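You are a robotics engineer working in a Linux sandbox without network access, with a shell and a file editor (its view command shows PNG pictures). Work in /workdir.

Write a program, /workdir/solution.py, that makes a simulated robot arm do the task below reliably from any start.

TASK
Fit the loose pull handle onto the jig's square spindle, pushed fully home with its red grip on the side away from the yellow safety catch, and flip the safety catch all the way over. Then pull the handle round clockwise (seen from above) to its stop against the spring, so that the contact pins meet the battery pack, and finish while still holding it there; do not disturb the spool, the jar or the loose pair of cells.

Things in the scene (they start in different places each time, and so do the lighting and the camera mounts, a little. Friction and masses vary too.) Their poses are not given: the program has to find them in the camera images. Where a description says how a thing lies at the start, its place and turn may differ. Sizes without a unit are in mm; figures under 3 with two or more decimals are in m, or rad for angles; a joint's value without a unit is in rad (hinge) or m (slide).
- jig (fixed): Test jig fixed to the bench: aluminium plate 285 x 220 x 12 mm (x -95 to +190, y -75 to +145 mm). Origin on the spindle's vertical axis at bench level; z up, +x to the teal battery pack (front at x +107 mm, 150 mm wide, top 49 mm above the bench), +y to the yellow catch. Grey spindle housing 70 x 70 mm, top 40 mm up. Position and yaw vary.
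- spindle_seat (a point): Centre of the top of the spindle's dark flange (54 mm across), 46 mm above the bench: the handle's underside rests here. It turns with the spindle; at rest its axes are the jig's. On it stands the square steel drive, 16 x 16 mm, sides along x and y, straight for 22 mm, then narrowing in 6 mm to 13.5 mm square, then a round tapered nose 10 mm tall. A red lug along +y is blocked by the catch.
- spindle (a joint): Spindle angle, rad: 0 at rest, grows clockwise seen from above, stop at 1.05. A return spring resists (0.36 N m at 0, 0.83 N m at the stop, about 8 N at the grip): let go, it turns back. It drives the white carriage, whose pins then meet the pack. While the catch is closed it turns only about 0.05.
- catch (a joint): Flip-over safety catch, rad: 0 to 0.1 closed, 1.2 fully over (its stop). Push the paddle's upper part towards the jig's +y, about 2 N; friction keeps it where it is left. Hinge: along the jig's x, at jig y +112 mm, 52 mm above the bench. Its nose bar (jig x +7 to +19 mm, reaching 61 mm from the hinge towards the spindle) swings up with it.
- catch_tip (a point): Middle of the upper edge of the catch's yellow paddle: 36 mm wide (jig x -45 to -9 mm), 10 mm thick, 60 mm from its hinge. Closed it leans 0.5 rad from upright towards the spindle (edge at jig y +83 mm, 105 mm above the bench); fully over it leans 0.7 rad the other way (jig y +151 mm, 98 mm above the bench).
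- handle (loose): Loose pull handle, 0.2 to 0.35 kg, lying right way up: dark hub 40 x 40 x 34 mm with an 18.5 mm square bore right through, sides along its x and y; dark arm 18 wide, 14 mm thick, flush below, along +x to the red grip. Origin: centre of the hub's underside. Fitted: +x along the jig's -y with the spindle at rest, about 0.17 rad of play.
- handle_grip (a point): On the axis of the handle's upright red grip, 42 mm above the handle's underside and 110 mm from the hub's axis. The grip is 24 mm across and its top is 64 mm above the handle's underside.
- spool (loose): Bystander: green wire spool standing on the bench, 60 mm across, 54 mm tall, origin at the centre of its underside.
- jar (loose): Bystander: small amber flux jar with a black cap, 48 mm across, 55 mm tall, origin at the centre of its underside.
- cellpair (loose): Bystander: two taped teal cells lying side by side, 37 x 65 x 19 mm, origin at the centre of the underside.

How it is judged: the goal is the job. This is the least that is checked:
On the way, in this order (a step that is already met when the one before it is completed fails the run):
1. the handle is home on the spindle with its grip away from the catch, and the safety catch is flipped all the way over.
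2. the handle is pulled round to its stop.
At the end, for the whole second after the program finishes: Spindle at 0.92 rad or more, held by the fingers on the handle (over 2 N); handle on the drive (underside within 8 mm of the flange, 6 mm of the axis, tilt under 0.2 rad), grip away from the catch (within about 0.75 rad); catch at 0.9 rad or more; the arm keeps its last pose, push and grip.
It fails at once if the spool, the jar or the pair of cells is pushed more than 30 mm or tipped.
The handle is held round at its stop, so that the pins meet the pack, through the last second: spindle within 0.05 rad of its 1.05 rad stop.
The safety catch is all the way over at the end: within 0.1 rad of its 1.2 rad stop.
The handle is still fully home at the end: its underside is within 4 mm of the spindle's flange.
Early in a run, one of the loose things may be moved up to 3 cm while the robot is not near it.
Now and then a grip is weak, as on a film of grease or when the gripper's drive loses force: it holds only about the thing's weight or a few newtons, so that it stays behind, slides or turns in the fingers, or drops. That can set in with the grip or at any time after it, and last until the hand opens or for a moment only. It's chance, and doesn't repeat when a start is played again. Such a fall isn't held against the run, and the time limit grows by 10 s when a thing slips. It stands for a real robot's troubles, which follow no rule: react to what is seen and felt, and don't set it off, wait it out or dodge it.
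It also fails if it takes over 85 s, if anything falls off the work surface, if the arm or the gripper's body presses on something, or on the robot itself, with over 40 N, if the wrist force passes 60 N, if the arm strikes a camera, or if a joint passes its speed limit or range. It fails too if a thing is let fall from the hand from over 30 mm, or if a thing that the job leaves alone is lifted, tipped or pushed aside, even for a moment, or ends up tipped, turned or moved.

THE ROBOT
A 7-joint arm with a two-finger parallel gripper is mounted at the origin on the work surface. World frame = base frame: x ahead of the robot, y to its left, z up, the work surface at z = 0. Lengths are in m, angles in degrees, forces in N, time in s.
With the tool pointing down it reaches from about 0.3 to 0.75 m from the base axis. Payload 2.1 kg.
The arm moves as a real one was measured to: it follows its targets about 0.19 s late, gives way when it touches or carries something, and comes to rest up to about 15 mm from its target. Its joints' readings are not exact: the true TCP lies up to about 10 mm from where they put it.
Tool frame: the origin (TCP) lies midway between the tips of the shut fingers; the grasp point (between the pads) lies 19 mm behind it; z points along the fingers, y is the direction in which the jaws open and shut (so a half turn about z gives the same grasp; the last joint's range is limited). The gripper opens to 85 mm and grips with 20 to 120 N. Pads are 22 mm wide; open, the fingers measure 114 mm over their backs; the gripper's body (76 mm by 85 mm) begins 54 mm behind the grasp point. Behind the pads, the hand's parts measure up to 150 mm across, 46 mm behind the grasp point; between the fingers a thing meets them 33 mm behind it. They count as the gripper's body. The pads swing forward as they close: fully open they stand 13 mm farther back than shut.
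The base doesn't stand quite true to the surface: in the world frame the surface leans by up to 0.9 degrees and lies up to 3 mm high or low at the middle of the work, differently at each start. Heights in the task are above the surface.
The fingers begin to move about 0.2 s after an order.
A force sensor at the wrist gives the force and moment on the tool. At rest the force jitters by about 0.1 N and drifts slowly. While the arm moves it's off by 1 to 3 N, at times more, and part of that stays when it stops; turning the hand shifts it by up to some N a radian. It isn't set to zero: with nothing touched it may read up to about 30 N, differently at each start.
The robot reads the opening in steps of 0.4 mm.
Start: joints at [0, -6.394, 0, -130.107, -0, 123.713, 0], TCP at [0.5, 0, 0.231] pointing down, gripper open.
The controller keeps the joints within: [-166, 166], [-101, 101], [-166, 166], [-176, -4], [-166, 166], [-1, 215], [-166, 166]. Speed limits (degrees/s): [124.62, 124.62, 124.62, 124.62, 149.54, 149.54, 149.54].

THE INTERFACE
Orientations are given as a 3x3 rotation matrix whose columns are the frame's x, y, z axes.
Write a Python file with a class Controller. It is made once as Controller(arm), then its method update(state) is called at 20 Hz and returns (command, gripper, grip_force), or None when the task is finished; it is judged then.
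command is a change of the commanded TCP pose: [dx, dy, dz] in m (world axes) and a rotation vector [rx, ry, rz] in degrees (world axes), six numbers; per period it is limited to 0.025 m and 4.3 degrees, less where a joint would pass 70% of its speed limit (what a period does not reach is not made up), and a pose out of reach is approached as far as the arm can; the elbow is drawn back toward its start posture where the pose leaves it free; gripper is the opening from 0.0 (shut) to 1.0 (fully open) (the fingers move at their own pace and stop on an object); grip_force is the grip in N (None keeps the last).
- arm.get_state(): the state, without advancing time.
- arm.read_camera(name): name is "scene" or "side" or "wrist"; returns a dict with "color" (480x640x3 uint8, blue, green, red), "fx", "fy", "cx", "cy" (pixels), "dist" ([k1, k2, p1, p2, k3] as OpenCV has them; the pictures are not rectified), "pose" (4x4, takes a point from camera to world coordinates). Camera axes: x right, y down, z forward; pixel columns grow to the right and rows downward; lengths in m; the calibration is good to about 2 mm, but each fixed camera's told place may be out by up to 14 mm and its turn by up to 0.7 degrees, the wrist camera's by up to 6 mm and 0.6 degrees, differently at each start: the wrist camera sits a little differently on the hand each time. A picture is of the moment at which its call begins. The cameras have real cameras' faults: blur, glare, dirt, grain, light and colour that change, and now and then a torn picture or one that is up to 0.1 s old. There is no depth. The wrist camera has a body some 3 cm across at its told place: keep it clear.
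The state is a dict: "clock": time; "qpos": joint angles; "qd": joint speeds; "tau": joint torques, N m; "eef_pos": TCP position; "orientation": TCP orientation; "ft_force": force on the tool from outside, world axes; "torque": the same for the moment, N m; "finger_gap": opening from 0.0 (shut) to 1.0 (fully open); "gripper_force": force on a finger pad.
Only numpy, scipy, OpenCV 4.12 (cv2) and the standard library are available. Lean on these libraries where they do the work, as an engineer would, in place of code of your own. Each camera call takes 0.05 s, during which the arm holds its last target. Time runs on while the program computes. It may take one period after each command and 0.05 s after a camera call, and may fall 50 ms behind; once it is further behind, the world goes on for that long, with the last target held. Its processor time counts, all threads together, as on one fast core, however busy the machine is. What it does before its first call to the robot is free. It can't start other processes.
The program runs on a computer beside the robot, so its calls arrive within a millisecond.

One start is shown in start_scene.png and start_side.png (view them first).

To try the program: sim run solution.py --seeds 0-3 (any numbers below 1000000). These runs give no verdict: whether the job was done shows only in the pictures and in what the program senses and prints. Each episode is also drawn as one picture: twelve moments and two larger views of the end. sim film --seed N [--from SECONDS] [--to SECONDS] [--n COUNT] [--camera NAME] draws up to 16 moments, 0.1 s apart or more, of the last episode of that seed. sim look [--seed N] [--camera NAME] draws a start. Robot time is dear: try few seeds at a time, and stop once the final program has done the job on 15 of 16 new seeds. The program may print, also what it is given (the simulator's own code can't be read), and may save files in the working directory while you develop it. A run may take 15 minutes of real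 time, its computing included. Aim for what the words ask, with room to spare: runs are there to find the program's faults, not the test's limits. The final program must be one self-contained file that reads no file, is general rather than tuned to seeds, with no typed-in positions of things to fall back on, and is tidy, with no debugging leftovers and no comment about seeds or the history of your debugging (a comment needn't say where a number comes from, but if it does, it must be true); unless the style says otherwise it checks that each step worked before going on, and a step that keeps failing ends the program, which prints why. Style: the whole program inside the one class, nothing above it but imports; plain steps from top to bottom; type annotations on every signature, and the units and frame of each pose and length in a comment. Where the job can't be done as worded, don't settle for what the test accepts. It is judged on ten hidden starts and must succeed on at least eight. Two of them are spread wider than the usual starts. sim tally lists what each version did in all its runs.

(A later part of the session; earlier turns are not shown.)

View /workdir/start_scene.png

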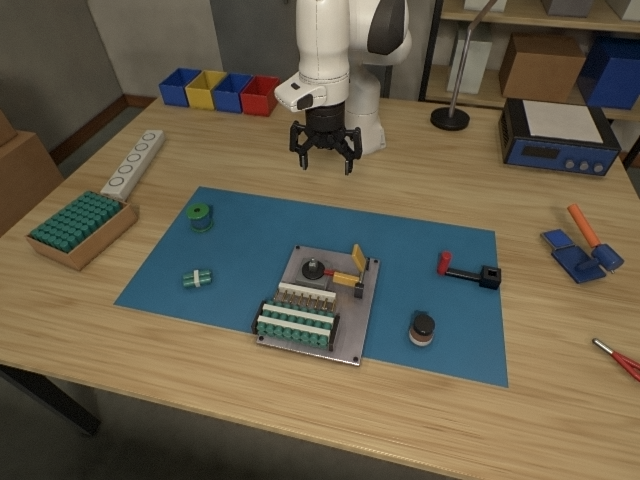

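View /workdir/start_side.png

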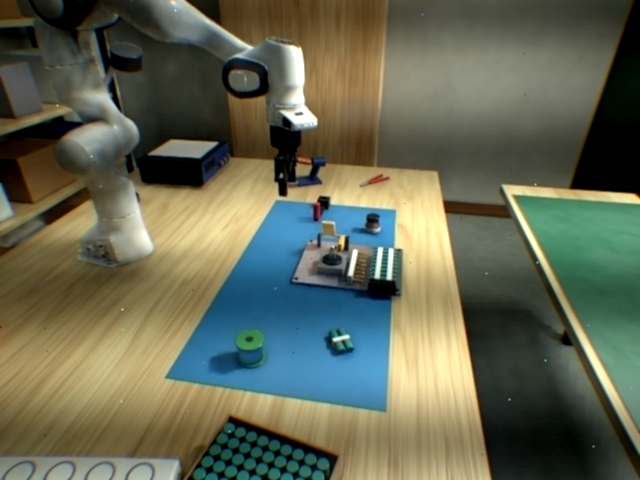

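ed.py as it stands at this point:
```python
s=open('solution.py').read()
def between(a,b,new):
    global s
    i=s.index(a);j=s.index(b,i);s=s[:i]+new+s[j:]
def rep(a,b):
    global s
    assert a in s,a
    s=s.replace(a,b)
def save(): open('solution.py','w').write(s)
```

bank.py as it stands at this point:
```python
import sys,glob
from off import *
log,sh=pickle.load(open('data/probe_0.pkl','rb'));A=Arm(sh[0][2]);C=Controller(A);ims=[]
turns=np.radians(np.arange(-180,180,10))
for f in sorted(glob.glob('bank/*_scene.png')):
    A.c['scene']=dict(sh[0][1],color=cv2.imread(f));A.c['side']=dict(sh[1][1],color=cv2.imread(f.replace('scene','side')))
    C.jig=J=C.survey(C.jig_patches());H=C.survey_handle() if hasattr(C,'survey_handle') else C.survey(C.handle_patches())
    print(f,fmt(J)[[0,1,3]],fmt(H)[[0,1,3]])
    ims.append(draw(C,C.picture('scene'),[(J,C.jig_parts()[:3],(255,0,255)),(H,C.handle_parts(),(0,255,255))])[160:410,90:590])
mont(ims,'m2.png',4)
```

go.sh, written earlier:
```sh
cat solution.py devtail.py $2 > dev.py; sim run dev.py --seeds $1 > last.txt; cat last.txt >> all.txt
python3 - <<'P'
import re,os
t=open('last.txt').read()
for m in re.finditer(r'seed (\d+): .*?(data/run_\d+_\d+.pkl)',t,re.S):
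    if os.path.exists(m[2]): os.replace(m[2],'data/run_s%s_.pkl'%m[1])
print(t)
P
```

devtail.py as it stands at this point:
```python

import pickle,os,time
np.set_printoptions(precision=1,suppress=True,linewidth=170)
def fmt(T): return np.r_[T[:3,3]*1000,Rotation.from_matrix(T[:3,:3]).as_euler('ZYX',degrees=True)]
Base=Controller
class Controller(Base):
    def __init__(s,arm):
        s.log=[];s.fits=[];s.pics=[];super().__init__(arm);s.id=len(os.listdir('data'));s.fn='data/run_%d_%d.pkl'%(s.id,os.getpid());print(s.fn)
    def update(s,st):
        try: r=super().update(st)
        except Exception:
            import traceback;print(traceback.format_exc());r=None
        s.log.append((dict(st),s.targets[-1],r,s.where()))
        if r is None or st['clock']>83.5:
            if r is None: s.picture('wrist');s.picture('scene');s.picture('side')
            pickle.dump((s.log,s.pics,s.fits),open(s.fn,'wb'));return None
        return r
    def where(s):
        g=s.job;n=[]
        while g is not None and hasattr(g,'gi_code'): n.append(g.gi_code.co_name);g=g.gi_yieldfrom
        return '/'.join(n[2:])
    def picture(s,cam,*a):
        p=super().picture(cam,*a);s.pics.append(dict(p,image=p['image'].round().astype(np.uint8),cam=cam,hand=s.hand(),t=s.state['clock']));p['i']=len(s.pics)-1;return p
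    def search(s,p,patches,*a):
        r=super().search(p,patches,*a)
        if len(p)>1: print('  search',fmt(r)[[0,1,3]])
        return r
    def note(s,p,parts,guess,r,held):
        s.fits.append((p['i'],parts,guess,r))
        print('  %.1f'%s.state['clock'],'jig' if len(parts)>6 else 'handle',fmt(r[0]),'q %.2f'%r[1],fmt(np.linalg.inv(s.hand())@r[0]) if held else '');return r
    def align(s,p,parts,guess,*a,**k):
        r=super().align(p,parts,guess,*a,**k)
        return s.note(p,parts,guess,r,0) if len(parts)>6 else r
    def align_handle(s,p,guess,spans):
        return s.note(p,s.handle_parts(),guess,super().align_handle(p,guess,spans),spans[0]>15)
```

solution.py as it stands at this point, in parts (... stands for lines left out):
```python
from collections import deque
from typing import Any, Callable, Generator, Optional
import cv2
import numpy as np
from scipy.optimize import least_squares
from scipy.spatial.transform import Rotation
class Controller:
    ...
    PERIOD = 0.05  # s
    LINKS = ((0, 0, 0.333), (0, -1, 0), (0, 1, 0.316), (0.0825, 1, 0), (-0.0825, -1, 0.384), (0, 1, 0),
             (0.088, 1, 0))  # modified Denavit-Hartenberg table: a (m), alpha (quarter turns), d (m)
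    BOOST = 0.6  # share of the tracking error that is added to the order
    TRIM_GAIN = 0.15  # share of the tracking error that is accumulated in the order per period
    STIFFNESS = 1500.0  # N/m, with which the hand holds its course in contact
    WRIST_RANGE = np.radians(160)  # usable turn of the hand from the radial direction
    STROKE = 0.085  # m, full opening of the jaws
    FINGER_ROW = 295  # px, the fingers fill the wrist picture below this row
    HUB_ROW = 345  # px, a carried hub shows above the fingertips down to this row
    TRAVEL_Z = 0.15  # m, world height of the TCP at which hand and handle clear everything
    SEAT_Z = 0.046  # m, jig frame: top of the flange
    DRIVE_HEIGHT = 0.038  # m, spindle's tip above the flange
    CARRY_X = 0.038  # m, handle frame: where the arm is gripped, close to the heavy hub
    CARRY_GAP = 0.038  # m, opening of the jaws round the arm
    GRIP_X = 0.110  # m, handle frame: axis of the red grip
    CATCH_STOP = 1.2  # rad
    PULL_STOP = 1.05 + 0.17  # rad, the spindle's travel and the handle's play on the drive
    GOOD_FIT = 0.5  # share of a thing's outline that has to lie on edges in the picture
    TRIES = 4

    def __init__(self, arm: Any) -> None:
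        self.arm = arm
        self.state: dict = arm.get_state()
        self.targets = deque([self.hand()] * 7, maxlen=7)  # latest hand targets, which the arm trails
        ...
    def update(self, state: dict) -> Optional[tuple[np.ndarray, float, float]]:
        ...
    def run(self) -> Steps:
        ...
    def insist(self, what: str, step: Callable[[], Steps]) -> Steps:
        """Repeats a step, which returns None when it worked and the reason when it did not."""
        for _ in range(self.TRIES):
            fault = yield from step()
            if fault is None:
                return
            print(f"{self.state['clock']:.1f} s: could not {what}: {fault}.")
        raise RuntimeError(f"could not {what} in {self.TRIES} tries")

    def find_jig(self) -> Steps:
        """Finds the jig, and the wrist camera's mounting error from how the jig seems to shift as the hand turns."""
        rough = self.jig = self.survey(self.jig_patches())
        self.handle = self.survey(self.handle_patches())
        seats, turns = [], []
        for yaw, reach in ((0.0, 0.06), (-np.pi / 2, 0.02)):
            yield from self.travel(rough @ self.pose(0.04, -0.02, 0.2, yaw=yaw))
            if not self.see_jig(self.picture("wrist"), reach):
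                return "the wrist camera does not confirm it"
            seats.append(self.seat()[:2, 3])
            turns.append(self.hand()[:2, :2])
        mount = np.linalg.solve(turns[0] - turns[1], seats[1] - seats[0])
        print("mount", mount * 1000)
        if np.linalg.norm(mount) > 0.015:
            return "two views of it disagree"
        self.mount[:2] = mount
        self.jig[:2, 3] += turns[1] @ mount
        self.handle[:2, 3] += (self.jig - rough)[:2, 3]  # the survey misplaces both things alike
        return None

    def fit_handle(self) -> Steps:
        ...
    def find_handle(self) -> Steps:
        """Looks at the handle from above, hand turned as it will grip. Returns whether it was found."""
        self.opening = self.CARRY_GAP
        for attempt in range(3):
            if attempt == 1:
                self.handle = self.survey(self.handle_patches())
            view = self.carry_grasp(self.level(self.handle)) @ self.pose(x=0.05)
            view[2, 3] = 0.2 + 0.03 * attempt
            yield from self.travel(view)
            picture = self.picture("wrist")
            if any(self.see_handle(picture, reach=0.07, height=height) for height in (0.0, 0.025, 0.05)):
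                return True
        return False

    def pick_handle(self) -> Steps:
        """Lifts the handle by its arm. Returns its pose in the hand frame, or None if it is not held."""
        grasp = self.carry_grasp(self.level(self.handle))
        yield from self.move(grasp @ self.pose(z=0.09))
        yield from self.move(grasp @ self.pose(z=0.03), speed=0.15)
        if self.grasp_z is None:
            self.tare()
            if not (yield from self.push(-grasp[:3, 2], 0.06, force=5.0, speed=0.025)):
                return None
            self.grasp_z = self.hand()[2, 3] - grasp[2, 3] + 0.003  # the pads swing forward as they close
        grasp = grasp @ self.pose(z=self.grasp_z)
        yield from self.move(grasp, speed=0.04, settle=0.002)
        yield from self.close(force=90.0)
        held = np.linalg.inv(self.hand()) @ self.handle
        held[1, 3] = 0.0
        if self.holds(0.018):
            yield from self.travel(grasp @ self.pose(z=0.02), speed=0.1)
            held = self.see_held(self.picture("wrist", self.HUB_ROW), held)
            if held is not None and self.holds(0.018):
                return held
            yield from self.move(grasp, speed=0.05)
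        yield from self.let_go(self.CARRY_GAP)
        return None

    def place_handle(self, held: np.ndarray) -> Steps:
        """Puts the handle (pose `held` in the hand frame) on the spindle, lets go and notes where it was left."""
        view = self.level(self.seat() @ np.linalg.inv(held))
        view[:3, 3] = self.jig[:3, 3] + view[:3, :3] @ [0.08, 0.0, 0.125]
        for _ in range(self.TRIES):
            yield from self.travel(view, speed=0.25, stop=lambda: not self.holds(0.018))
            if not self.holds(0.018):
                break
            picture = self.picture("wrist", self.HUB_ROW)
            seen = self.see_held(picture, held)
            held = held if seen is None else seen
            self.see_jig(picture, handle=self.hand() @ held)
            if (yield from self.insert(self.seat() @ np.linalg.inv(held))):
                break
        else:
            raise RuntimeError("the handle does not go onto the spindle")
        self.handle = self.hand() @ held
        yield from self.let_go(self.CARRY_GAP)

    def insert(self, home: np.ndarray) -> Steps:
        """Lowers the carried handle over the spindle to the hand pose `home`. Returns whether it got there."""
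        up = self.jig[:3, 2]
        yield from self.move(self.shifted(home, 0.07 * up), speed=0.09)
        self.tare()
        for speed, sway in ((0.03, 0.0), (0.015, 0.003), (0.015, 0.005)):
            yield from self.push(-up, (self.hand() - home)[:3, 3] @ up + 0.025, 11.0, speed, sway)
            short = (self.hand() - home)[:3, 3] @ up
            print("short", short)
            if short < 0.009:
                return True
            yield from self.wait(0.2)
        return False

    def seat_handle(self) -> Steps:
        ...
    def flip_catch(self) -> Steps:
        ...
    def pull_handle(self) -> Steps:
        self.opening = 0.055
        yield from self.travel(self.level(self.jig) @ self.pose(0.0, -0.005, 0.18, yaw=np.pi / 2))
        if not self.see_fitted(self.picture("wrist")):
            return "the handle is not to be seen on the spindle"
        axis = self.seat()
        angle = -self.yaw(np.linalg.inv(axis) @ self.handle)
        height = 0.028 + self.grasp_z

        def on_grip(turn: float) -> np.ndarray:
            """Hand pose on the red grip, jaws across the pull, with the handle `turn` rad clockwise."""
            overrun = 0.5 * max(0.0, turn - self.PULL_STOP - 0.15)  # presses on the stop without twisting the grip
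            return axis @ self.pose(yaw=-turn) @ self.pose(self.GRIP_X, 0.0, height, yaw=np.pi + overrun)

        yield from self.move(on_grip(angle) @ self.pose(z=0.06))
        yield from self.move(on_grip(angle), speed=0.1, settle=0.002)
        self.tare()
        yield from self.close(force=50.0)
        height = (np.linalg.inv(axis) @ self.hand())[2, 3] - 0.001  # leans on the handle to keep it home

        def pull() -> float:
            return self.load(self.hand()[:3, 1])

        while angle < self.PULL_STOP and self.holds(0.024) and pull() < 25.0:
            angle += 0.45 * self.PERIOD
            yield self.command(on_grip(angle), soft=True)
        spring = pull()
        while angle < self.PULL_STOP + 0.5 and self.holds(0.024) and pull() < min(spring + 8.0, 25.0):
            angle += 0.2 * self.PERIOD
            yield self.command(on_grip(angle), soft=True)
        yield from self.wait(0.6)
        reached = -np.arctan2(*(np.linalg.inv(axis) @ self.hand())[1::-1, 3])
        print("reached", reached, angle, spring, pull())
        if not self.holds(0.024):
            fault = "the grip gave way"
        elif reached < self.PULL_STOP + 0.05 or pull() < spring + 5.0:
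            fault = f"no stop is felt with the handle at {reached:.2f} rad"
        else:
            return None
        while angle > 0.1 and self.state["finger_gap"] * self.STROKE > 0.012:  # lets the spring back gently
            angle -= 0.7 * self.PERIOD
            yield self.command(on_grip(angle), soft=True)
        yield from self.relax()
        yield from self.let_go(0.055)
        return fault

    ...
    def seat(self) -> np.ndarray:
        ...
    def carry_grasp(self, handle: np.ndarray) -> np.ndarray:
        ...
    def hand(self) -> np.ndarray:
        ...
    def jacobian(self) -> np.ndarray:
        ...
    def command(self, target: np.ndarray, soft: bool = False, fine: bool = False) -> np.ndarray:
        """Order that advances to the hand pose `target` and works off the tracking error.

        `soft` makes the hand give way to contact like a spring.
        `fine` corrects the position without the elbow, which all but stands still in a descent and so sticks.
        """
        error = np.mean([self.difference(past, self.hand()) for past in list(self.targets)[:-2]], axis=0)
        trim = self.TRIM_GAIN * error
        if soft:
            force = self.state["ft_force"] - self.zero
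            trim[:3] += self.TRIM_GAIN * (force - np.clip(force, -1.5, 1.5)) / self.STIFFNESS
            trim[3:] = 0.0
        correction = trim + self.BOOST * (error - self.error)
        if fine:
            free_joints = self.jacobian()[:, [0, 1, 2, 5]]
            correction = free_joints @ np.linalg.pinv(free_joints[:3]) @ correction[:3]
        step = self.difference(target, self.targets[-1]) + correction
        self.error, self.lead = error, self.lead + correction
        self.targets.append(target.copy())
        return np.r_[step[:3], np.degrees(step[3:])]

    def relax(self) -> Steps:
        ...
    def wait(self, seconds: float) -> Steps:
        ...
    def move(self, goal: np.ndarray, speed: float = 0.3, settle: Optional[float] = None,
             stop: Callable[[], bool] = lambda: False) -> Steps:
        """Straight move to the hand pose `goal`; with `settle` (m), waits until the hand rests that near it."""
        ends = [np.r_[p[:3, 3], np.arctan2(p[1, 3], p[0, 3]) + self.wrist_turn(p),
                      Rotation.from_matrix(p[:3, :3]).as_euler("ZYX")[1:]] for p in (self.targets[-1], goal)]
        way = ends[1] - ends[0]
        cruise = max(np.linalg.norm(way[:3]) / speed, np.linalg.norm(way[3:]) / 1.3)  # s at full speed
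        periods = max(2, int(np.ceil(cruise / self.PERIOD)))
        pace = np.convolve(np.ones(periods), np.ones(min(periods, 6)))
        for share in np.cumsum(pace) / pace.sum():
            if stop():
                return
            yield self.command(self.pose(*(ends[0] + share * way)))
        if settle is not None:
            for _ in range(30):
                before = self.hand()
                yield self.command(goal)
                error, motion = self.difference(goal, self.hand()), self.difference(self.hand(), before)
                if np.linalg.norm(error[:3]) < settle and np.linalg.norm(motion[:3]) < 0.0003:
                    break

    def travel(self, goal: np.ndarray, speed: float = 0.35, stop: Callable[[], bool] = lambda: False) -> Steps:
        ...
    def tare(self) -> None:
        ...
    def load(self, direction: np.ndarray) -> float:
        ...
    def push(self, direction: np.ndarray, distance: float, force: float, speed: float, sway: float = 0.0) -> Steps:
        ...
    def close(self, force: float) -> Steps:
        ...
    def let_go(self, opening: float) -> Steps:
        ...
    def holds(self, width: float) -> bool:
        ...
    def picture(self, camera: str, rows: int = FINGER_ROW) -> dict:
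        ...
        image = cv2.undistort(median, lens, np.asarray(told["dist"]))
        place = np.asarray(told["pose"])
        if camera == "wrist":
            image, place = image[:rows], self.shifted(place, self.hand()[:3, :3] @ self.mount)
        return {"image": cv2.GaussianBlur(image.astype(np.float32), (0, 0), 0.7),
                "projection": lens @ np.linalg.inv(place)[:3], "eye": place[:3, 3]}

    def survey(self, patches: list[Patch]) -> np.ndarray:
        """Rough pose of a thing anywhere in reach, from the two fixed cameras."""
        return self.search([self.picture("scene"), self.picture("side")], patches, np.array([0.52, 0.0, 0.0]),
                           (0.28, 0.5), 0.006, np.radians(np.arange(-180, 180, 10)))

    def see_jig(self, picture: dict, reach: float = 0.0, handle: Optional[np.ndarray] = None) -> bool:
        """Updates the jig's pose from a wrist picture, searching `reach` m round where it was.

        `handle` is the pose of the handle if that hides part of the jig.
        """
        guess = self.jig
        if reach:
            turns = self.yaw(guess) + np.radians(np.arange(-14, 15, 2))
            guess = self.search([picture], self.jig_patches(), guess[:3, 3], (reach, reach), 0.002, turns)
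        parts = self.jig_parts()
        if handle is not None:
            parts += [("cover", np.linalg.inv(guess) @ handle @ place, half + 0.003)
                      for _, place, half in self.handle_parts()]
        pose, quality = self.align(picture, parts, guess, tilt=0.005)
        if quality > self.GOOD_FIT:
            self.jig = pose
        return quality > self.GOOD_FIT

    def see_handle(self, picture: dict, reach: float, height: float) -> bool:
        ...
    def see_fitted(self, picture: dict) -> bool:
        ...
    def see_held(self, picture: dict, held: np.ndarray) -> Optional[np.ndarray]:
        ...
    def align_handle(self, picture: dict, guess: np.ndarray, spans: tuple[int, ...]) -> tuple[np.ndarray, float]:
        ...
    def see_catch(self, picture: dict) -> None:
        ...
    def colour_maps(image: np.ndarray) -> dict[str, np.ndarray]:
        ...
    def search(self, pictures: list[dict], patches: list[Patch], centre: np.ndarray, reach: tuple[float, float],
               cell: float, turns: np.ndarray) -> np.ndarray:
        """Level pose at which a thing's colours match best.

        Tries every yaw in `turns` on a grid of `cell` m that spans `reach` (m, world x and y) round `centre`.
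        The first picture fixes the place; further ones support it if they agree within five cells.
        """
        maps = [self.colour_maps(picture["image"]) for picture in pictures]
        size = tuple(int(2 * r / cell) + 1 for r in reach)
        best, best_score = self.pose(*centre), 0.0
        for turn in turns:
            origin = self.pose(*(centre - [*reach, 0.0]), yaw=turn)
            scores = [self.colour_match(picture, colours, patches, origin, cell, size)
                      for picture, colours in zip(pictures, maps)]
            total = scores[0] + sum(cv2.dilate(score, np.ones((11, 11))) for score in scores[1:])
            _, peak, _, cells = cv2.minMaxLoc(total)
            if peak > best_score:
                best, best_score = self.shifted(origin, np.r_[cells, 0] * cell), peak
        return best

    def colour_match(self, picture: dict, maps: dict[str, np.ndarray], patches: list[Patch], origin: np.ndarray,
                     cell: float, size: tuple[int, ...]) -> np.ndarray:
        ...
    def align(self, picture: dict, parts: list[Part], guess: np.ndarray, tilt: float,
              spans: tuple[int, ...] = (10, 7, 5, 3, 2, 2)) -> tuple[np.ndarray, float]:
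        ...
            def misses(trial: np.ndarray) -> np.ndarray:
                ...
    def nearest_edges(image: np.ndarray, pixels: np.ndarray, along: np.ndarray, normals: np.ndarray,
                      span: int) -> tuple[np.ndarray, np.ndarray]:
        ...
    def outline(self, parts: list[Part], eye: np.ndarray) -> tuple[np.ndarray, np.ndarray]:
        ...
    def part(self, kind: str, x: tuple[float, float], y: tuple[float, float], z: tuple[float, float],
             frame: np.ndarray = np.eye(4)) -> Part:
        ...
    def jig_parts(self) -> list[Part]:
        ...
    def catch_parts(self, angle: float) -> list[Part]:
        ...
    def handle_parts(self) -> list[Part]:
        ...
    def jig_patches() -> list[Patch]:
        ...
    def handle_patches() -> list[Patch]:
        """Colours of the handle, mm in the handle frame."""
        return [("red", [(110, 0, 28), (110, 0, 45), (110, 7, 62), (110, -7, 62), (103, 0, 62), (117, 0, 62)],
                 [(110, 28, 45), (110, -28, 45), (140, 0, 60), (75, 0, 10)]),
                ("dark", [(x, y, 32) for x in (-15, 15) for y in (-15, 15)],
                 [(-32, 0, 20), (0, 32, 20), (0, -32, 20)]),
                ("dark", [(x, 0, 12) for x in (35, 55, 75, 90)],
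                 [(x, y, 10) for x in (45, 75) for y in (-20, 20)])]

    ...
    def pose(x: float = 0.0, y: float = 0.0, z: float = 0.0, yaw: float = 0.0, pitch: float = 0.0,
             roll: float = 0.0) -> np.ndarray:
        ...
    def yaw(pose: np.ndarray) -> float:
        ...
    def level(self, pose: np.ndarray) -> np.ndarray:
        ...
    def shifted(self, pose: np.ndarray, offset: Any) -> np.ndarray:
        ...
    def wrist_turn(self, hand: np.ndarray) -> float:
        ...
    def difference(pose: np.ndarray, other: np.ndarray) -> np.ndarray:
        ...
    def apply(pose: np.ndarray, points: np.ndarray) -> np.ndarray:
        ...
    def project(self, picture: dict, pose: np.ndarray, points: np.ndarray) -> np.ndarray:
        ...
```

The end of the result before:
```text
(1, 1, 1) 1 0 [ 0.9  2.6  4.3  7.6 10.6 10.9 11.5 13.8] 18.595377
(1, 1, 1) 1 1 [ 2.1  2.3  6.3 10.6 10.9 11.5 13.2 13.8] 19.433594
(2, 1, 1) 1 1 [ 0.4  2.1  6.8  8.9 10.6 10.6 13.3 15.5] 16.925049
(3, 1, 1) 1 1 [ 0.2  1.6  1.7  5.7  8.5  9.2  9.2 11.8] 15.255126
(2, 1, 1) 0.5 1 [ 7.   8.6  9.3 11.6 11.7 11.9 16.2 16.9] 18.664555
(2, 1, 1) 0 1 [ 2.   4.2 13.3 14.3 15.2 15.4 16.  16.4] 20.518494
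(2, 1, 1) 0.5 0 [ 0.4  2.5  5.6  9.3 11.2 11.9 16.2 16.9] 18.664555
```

```bash
cd /workdir; python3 - <<'E'
from ed import *
rep('''        rough = self.jig = self.survey(self.jig_patches())
        self.handle = self.survey(self.handle_patches())
''','''        rough = self.jig = self.survey(self.jig_patches(), [])
        self.handle = self.survey_handle([])
''')
rep("        self.handle[:2, 3] += (self.jig - rough)[:2, 3]  # the survey misplaces both things alike\n","")
rep("        self.jig[:2, 3] += turns[1] @ mount","        self.jig = self.shifted(self.jig, [*turns[1] @ mount, 0.0])")
rep("((0.0, 0.06), (-np.pi / 2, 0.02))","((0.0, 0.08), (-np.pi / 2, 0.02))")
between("        for attempt in range(3):","            yield from self.travel(view)",'''        for attempt in range(3):
            if attempt:
                self.handle = self.survey_handle([self.handle[:2, 3]] if attempt == 2 else [])
            view = self.carry_grasp(self.level(self.handle) @ self.pose(x=0.023)) @ self.pose(x=0.045)
            view[2, 3] = 0.2 + 0.03 * min(attempt, 1)
''')
between("        if self.grasp_z is None:","        yield from self.close(force=90.0)",'''        if self.grasp_z is None:
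            self.tare()
            yield from self.push(-grasp[:3, 2], 0.06, force=5.0, speed=0.025)
            touch = self.hand()[2, 3] - grasp[2, 3]
            print("touch", touch)
            if abs(touch) > 0.014:
                return None
            self.grasp_z = touch + 0.003  # the pads swing forward as they close
        grasp = grasp @ self.pose(z=self.grasp_z)
        yield from self.move(grasp, speed=0.04, settle=0.002)
''')
between("        view = self.level(self.seat() @ np.linalg.inv(held))","            if not self.holds(0.018):",'''        for _ in range(self.TRIES):
            hover = self.seat() @ self.pose(z=self.HOVER) @ np.linalg.inv(held)
            yield from self.travel(hover, speed=0.25, stop=lambda: not self.holds(0.018))
''')
rep("        yield from self.move(self.shifted(home, 0.07 * up), speed=0.09)","        yield from self.move(self.shifted(home, (self.HOVER - 0.015) * up), speed=0.05)")
rep("    DRIVE_HEIGHT = 0.038  # m, spindle's tip above the flange\n","    HOVER = 0.085  # m above the flange at which the carried handle clears spindle and catch\n")
rep("            if (yield from self.insert(self.seat() @ np.linalg.inv(held))):","""            bias = self.pose(*self.HUB_BIAS) if held[0, 3] < 0 else np.eye(4)
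            if (yield from self.insert(self.seat() @ np.linalg.inv(bias @ held))):""")
rep("    GOOD_FIT = 0.5 ","    HUB_BIAS = (0.0012, 0.0, -0.0033)  # m, hand frame: a hub just under the camera is this much farther than it looks\n    GOOD_FIT = 0.57 ")
rep('''        for share in np.cumsum(pace) / pace.sum():
            if stop():
                return
            yield self.command(self.pose(*(ends[0] + share * way)))
        if settle is not None:
            for _ in range(30):
                before = self.hand()
                yield self.command(goal)
                error, motion = self.difference(goal, self.hand()), self.difference(self.hand(), before)
                if np.linalg.norm(error[:3]) < settle and np.linalg.norm(motion[:3]) < 0.0003:
                    break
''','''        force = self.state["ft_force"]
        for count, share in enumerate(np.r_[np.cumsum(pace) / pace.sum(), np.ones(30 if settle else 0)]):
            if stop() or np.linalg.norm(self.state["ft_force"] - force) > 28.0:
                yield from self.relax()
                return
            before = self.hand()
            yield self.command(self.pose(*(ends[0] + share * way)))
            error, motion = self.difference(goal, self.hand()), self.difference(self.hand(), before)
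            if count >= len(pace) and np.linalg.norm(error[:3]) < settle and np.linalg.norm(motion[:3]) < 0.0003:
                return
''')
rep('''with `settle` (m), waits until the hand rests that near it."""''','''with `settle` (m), waits until the hand rests that near it.

        It is broken off when `stop` says so or when the hand runs into something.
        """''')
between("    def survey(","    def see_jig",'''    def survey(self, patches: list[Patch], skip: list[Circle]) -> np.ndarray:
        """Rough pose of a thing anywhere in reach but in the circles `skip`, from the two fixed cameras."""
        return self.search([self.picture("scene"), self.picture("side")], patches, np.array([0.52, 0.0, 0.0]),
                           (0.28, 0.52), 0.006, np.radians(np.arange(-180, 180, 10)), skip)

    def survey_handle(self, misses: list[np.ndarray]) -> np.ndarray:
        """Rough pose of the handle, not at the places `misses` and not on the jig, whose red lug can mimic it."""
        plate = self.apply(self.jig, np.array([0.0475, 0.035, 0.0]))[:2]
        return self.survey(self.handle_patches(), [(plate, 0.15)] + [(place, 0.08) for place in misses])

''')
rep("\n    PERIOD =","    Circle = tuple[np.ndarray, float]  # centre (world x, y) and radius, m\n\n    PERIOD =")
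rep("cell: float, turns: np.ndarray) -> np.ndarray:","cell: float, turns: np.ndarray, skip: Sequence[Circle] = ()) -> np.ndarray:")
rep("Optional\n","Optional, Sequence\n")
rep("""        best, best_score = self.pose(*centre), 0.0
""","""        allowed = np.ones(size[::-1], np.uint8)
        for place, radius in skip:
            cv2.circle(allowed, ((place - centre[:2] + reach) / cell).astype(int).tolist(), int(radius / cell), 0, -1)
        best, best_score = self.pose(*centre), 0.0
""")
rep("sum(cv2.dilate(score,","sum(0.5 * cv2.dilate(score,");rep("cv2.minMaxLoc(total)","cv2.minMaxLoc(total, allowed)")
between('''        return [("red", [(110, 0, 28)''','''                ("dark", [(x, y, 32)''','''        return [("red", [(110, 0, 25), (110, 0, 38), (110, 0, 50)], [(110, 28, 45), (110, -28, 45), (75, 0, 10)]),
                ("red", [(110, 7, 62), (110, -7, 62), (103, 0, 62), (117, 0, 62)],
                 [(110, 22, 64), (110, -22, 64), (135, 0, 64)]),
''')
rep("while angle < self.PULL_STOP and self.holds(0.024) and","while angle < self.PULL_STOP and firm() and")
rep("+ 0.5 and self.holds(0.024) and","+ 0.5 and firm() and")
rep("        if not self.holds(0.024):","        if not firm():")
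rep("        def pull() -> float:\n",'''        def firm() -> bool:
            return self.holds(0.024) and self.state["gripper_force"] > 0.5 * self.grip_force

        def pull() -> float:
            """Force (N) with which the handle resists, along its arc."""
''')
save()
d=open('devtail.py').read()
d=d.replace("        if r is None or st['clock']>83.5:","        if r is None or st['clock']>84.5:")
d=d.replace("        s.log.append(","        if st['gripper_force']<.6*s.grip_force and s.opening==0 and any(k in s.where() for k in('place','pick_handle/travel')) or s.where()=='pull_handle' and st['gripper_force']<.6*s.grip_force:\n            if st['clock']>getattr(s,'wk',0): print('  WEAK %.1f'%st['clock'],s.where(),round(st['gripper_force']),round(st['finger_gap']*85,1));s.wk=st['clock']+1.5\n        s.log.append(")
open('devtail.py','w').write(d)
E
python3 bank.py | grep -E "10_|113|103"; sh go.sh 10-13
```

View /workdir/m2.png

```text
seed 10: ran (47.59 s, 0.99 s of it while the program computed)
  peaks (forces smoothed over 0.04 s; joint_speed as a share of its limit): {'wrist_N': 14.25, 'joint_speed': 0.62}
  printed:
    data/run_14_21998.pkl
      search [ 618. -106.  -10.]
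      search [ 420. -196.  -40.]
      2.8 jig [ 620.2 -128.4    1.3  -12.2    0.2   -0.4] q 0.77 
      5.5 jig [ 610.9 -127.3    3.4  -12.4   -0.2   -0.3] q 0.81 
    mount [-5.   4.4]
      7.4 handle [ 421.3 -246.1    3.3  -36.9   -0.5   -0.5] q 0.75 
    touch 0.0018679189064642787
      13.3 handle [ 420.  -243.7   28.9  -36.9   -0.2   -0.6] q 0.86 [-40.6   0.5  -1.8  -0.1  -0.3  -0.8]
      16.1 handle [ 618.7 -126.9  132.9 -103.1    0.2   -0.2] q 0.80 [-41.5   0.6  -1.8   0.1   0.1  -0.8]
      16.1 jig [ 616.9 -121.2    3.5  -12.    -0.4   -0.2] q 0.84 
    short -0.0008206981254689918
      22.2 jig [ 616.2 -122.8    2.3  -12.1   -0.3   -0.1] q 0.85 
      22.2 handle [ 617.1 -123.4   49.4 -102.6   -0.2    0.1] q 0.82 
    height 0.0010029290698265816
    catch 1.24
      32.5 jig [ 616.9 -123.1    4.6  -12.3   -0.7   -0.2] q 0.86 
      32.5 handle [ 616.9 -124.3   50.5 -102.4   -0.5    0.3] q 0.82 
    reached 0.0037325398481244743 0.045710587181042345 -0.013574015395065957 0.2527365691804839
    36.6 s: could not pull the handle to its stop: the grip gave way.
      38.1 jig [ 616.7 -123.3    4.4  -12.4   -0.8   -0.4] q 0.85 
      38.1 handle [ 616.7 -123.2   50.  -101.6   -0.     0.4] q 0.85 
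    reached 1.4523104443467467 1.553182442318235 1.3847377270446983 10.913980067560438
    Done: the handle is held at its stop.
seed 11: ran (48.38 s, 0.62 s of it while the program computed)
  peaks (forces smoothed over 0.04 s; joint_speed as a share of its limit): {'wrist_N': 15.61, 'joint_speed': 0.52}
  printed:
    data/run_14_21999.pkl
      search [438. -22. -20.]
      search [456. 338. 120.]
      2.2 jig [451.  -21.8  -3.4 -16.6  -0.5   0.1] q 0.73 
      4.5 jig [445.3 -30.5  -1.6 -16.6  -1.3  -0.6] q 0.79 
    mount [-6.3 -3.4]
      8.9 handle [443.  374.8   0.  115.7   0.3  -0.2] q 0.82 
    touch -0.0005791822243774829
      15.3 handle [440.9 373.9  23.1 115.7   0.5  -0. ] q 0.76 [-36.8  -1.2   0.1  -0.1   0.4  -0.2]
      20.3 handle [ 439.2  -18.3  131.5 -107.1   -0.5    1.5] q 0.79 [-37.2  -1.6   0.2  -0.2   1.1  -0.4]
      20.3 jig [443.8 -20.7   0.  -16.6  -2.1  -0.6] q 0.82 
    short 0.01903797579626308
    short 0.003062985399603273
      28.0 jig [444.1 -23.2  -1.6 -16.5  -2.3  -0.6] q 0.89 
      28.0 handle [ 441.9  -21.5   45.1 -104.9   -0.2    1.1] q 0.75 
    height 0.0008099721450424181
    catch 1.2
      38.2 jig [444.3 -21.9  -1.1 -16.5  -1.7  -0.5] q 0.81 
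      38.2 handle [ 442.7  -20.5   46.6 -104.8   -0.2    0.6] q 0.81 
    reached 1.4258534815181056 1.5485306286990368 6.108969069819886 15.752053104719463
    Done: the handle is held at its stop.
seed 12: ran (48.87 s, 0.97 s of it while the program computed)
  peaks (forces smoothed over 0.04 s; joint_speed as a share of its limit): {'wrist_N': 13.8, 'joint_speed': 0.57}
  printed:
    data/run_14_22002.pkl
      search [612.  68. -10.]
      search [ 648. -280. -120.]
      2.4 jig [609.3  58.8   7.1 -11.8  -0.8  -0.3] q 0.64 
      4.7 jig [609.6  61.4  11.3 -11.5  -1.6  -0.5] q 0.85 
    mount [0.9 1.8]
      7.3 handle [ 632.7 -298.    10.3 -125.7    0.3    1.2] q 0.75 
    touch 0.00010025197391235266
      13.3 handle [ 638.1 -295.4   40.1 -125.6   -0.4    1.1] q 0.82 [-43.1   1.4   3.2   0.1  -0.5   1. ]
      17.1 handle [ 604.2   56.   144.  -102.    -0.     2.1] q 0.80 [-43.7   1.8   4.7   0.    0.5   1.4]
      17.1 jig [611.4  60.1  11.2 -11.5  -1.8  -0.8] q 0.82 
    short -0.001047434004826383
      23.1 jig [611.3  58.5  10.  -11.5  -2.   -0.8] q 0.87 
      23.1 handle [ 610.8   60.3   57.1 -101.7    0.8    0.9] q 0.81 
    height 0.0011623411308083684
    catch 1.22
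      33.2 jig [610.2  59.9  11.6 -11.6  -2.5  -0.7] q 0.87 
      33.2 handle [ 608.8   60.3   58.3 -101.7    0.1    1.2] q 0.80 
    reached -0.0004059559976993197 0.04661230940904651 -0.06670835021894153 0.20020233589733116
    37.8 s: could not pull the handle to its stop: the grip gave way.
      39.4 jig [610.2  60.2  11.4 -11.6  -2.6  -0.7] q 0.87 
      39.4 handle [ 608.6   61.2   58.4 -101.8   -0.3    0.9] q 0.81 
    reached 1.4357770131212977 1.5410339601930991 1.7773460932745375 10.837613614401494
    Done: the handle is held at its stop.
seed 13: ran (41.13 s, 0.78 s of it while the program computed)
  peaks (forces smoothed over 0.04 s; joint_speed as a share of its limit): {'wrist_N': 15.01, 'joint_speed': 0.52}
  printed:
    data/run_14_22001.pkl
      search [492.  32. -10.]
      search [ 606. -190. -170.]
      1.9 jig [504.7  30.2   6.5  -8.6  -0.3   0. ] q 0.78 
      4.2 jig [508.5  25.2   8.   -8.6  -1.2   0. ] q 0.83 
    mount [-0.2 -4.1]
      6.5 handle [ 591.9 -222.6    7.3 -162.1   -0.4    0.9] q 0.78 
    touch -0.002973615728932141
      12.2 handle [ 593.7 -222.4   33.8 -162.4    0.2    1.6] q 0.66 [-37.8  -0.6   3.   -0.3   0.2   1.5]
      15.4 handle [499.7  21.3 142.3 -97.3   1.4   1. ] q 0.79 [-38.6  -1.2   4.4   0.4   1.7   0.9]
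      15.4 jig [503.8  27.1   8.3  -8.4  -1.4   0.2] q 0.83 
    short -0.0007354714630875256
      21.3 jig [504.2  25.6   7.5  -8.5  -1.5   0.1] q 0.90 
      21.3 handle [503.8  24.4  53.5 -99.1  -0.    0.3] q 0.79 
    height 6.808281344951317e-06
    catch 1.2
      31.0 jig [504.4  26.3   8.1  -8.5  -1.   -0.2] q 0.91 
      31.0 handle [504.1  25.5  55.3 -98.7  -0.6  -0.2] q 0.74 
    reached 1.4279793485803558 1.5208505652943642 2.5622003920175573 12.2673530299596
    Done: the handle is held at its stop.
seed 10 drawn, picture: /workdir/pics/film_20_10.png
seed 11 drawn, picture: /workdir/pics/film_20_11.png
seed 12 drawn, picture: /workdir/pics/film_20_12.png
seed 13 drawn, picture: /workdir/pics/film_20_13.png
4 run

Traceback (most recent call last):
  File "/workdir/bank.py", line 7, in <module>
    C.jig=J=C.survey(C.jig_patches());H=C.survey_handle() if hasattr(C,'survey_handle') else C.survey(C.handle_patches())
            ~~~~~~~~^^^^^^^^^^^^^^^^^
TypeError: Controller.survey() missing 1 required positional argument: 'skip'
```

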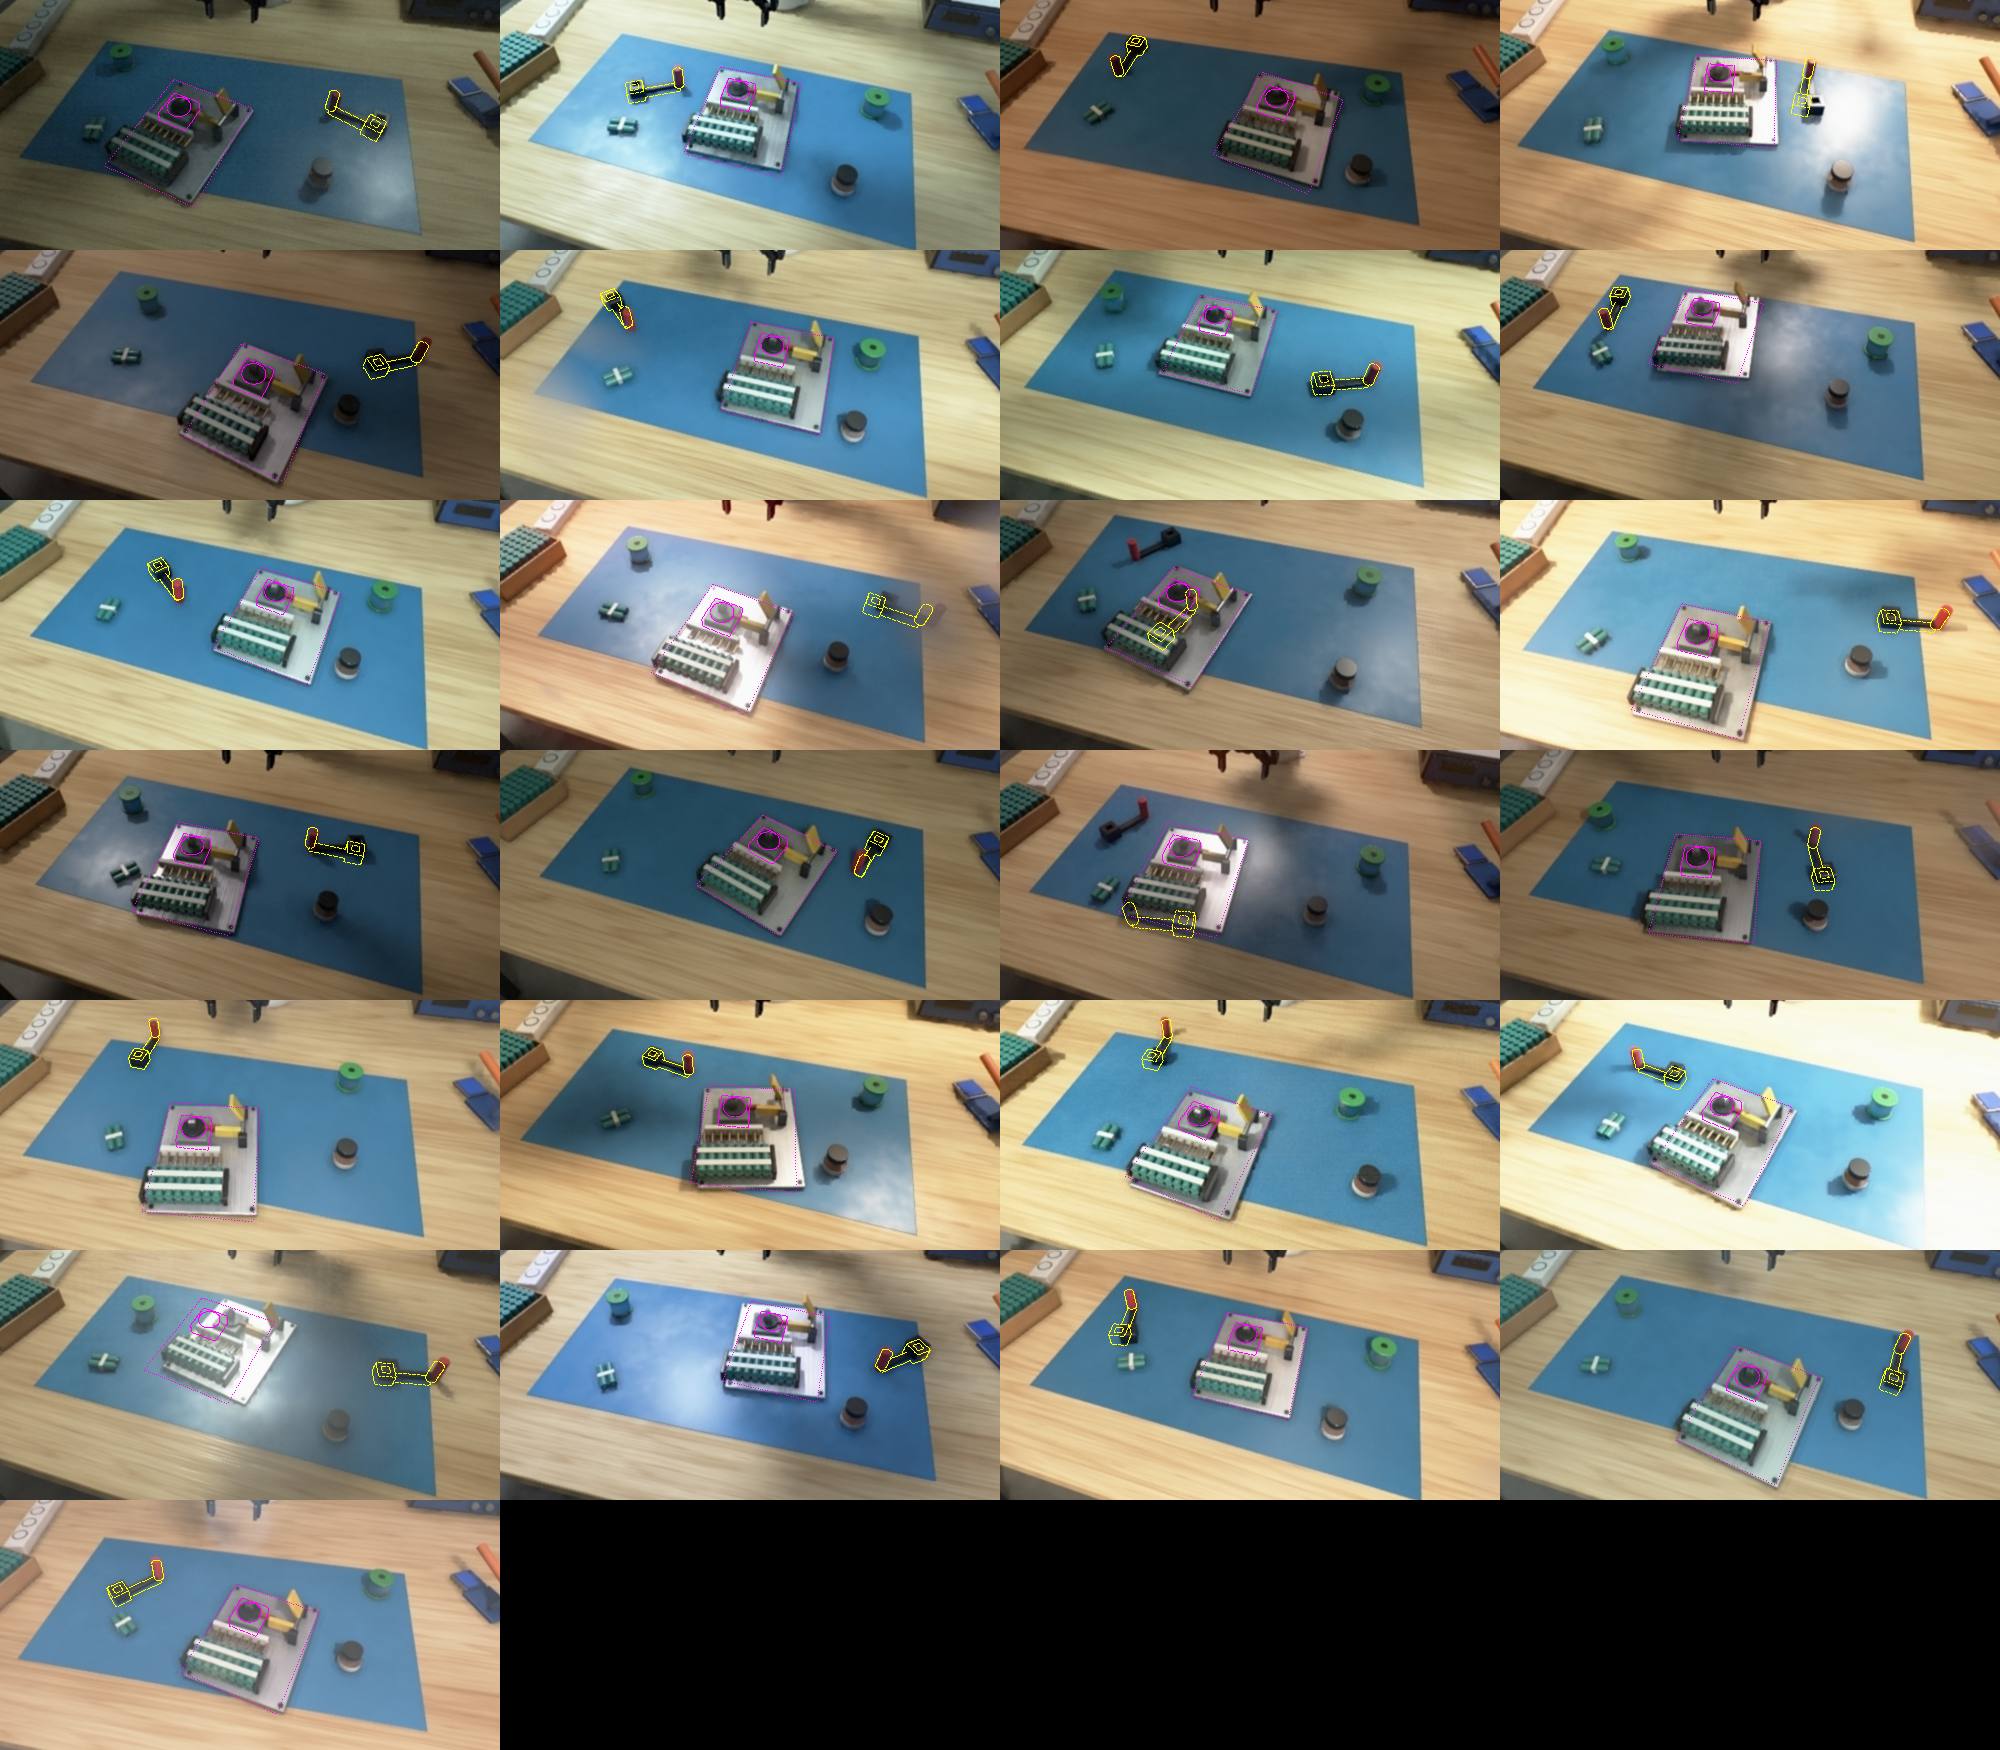

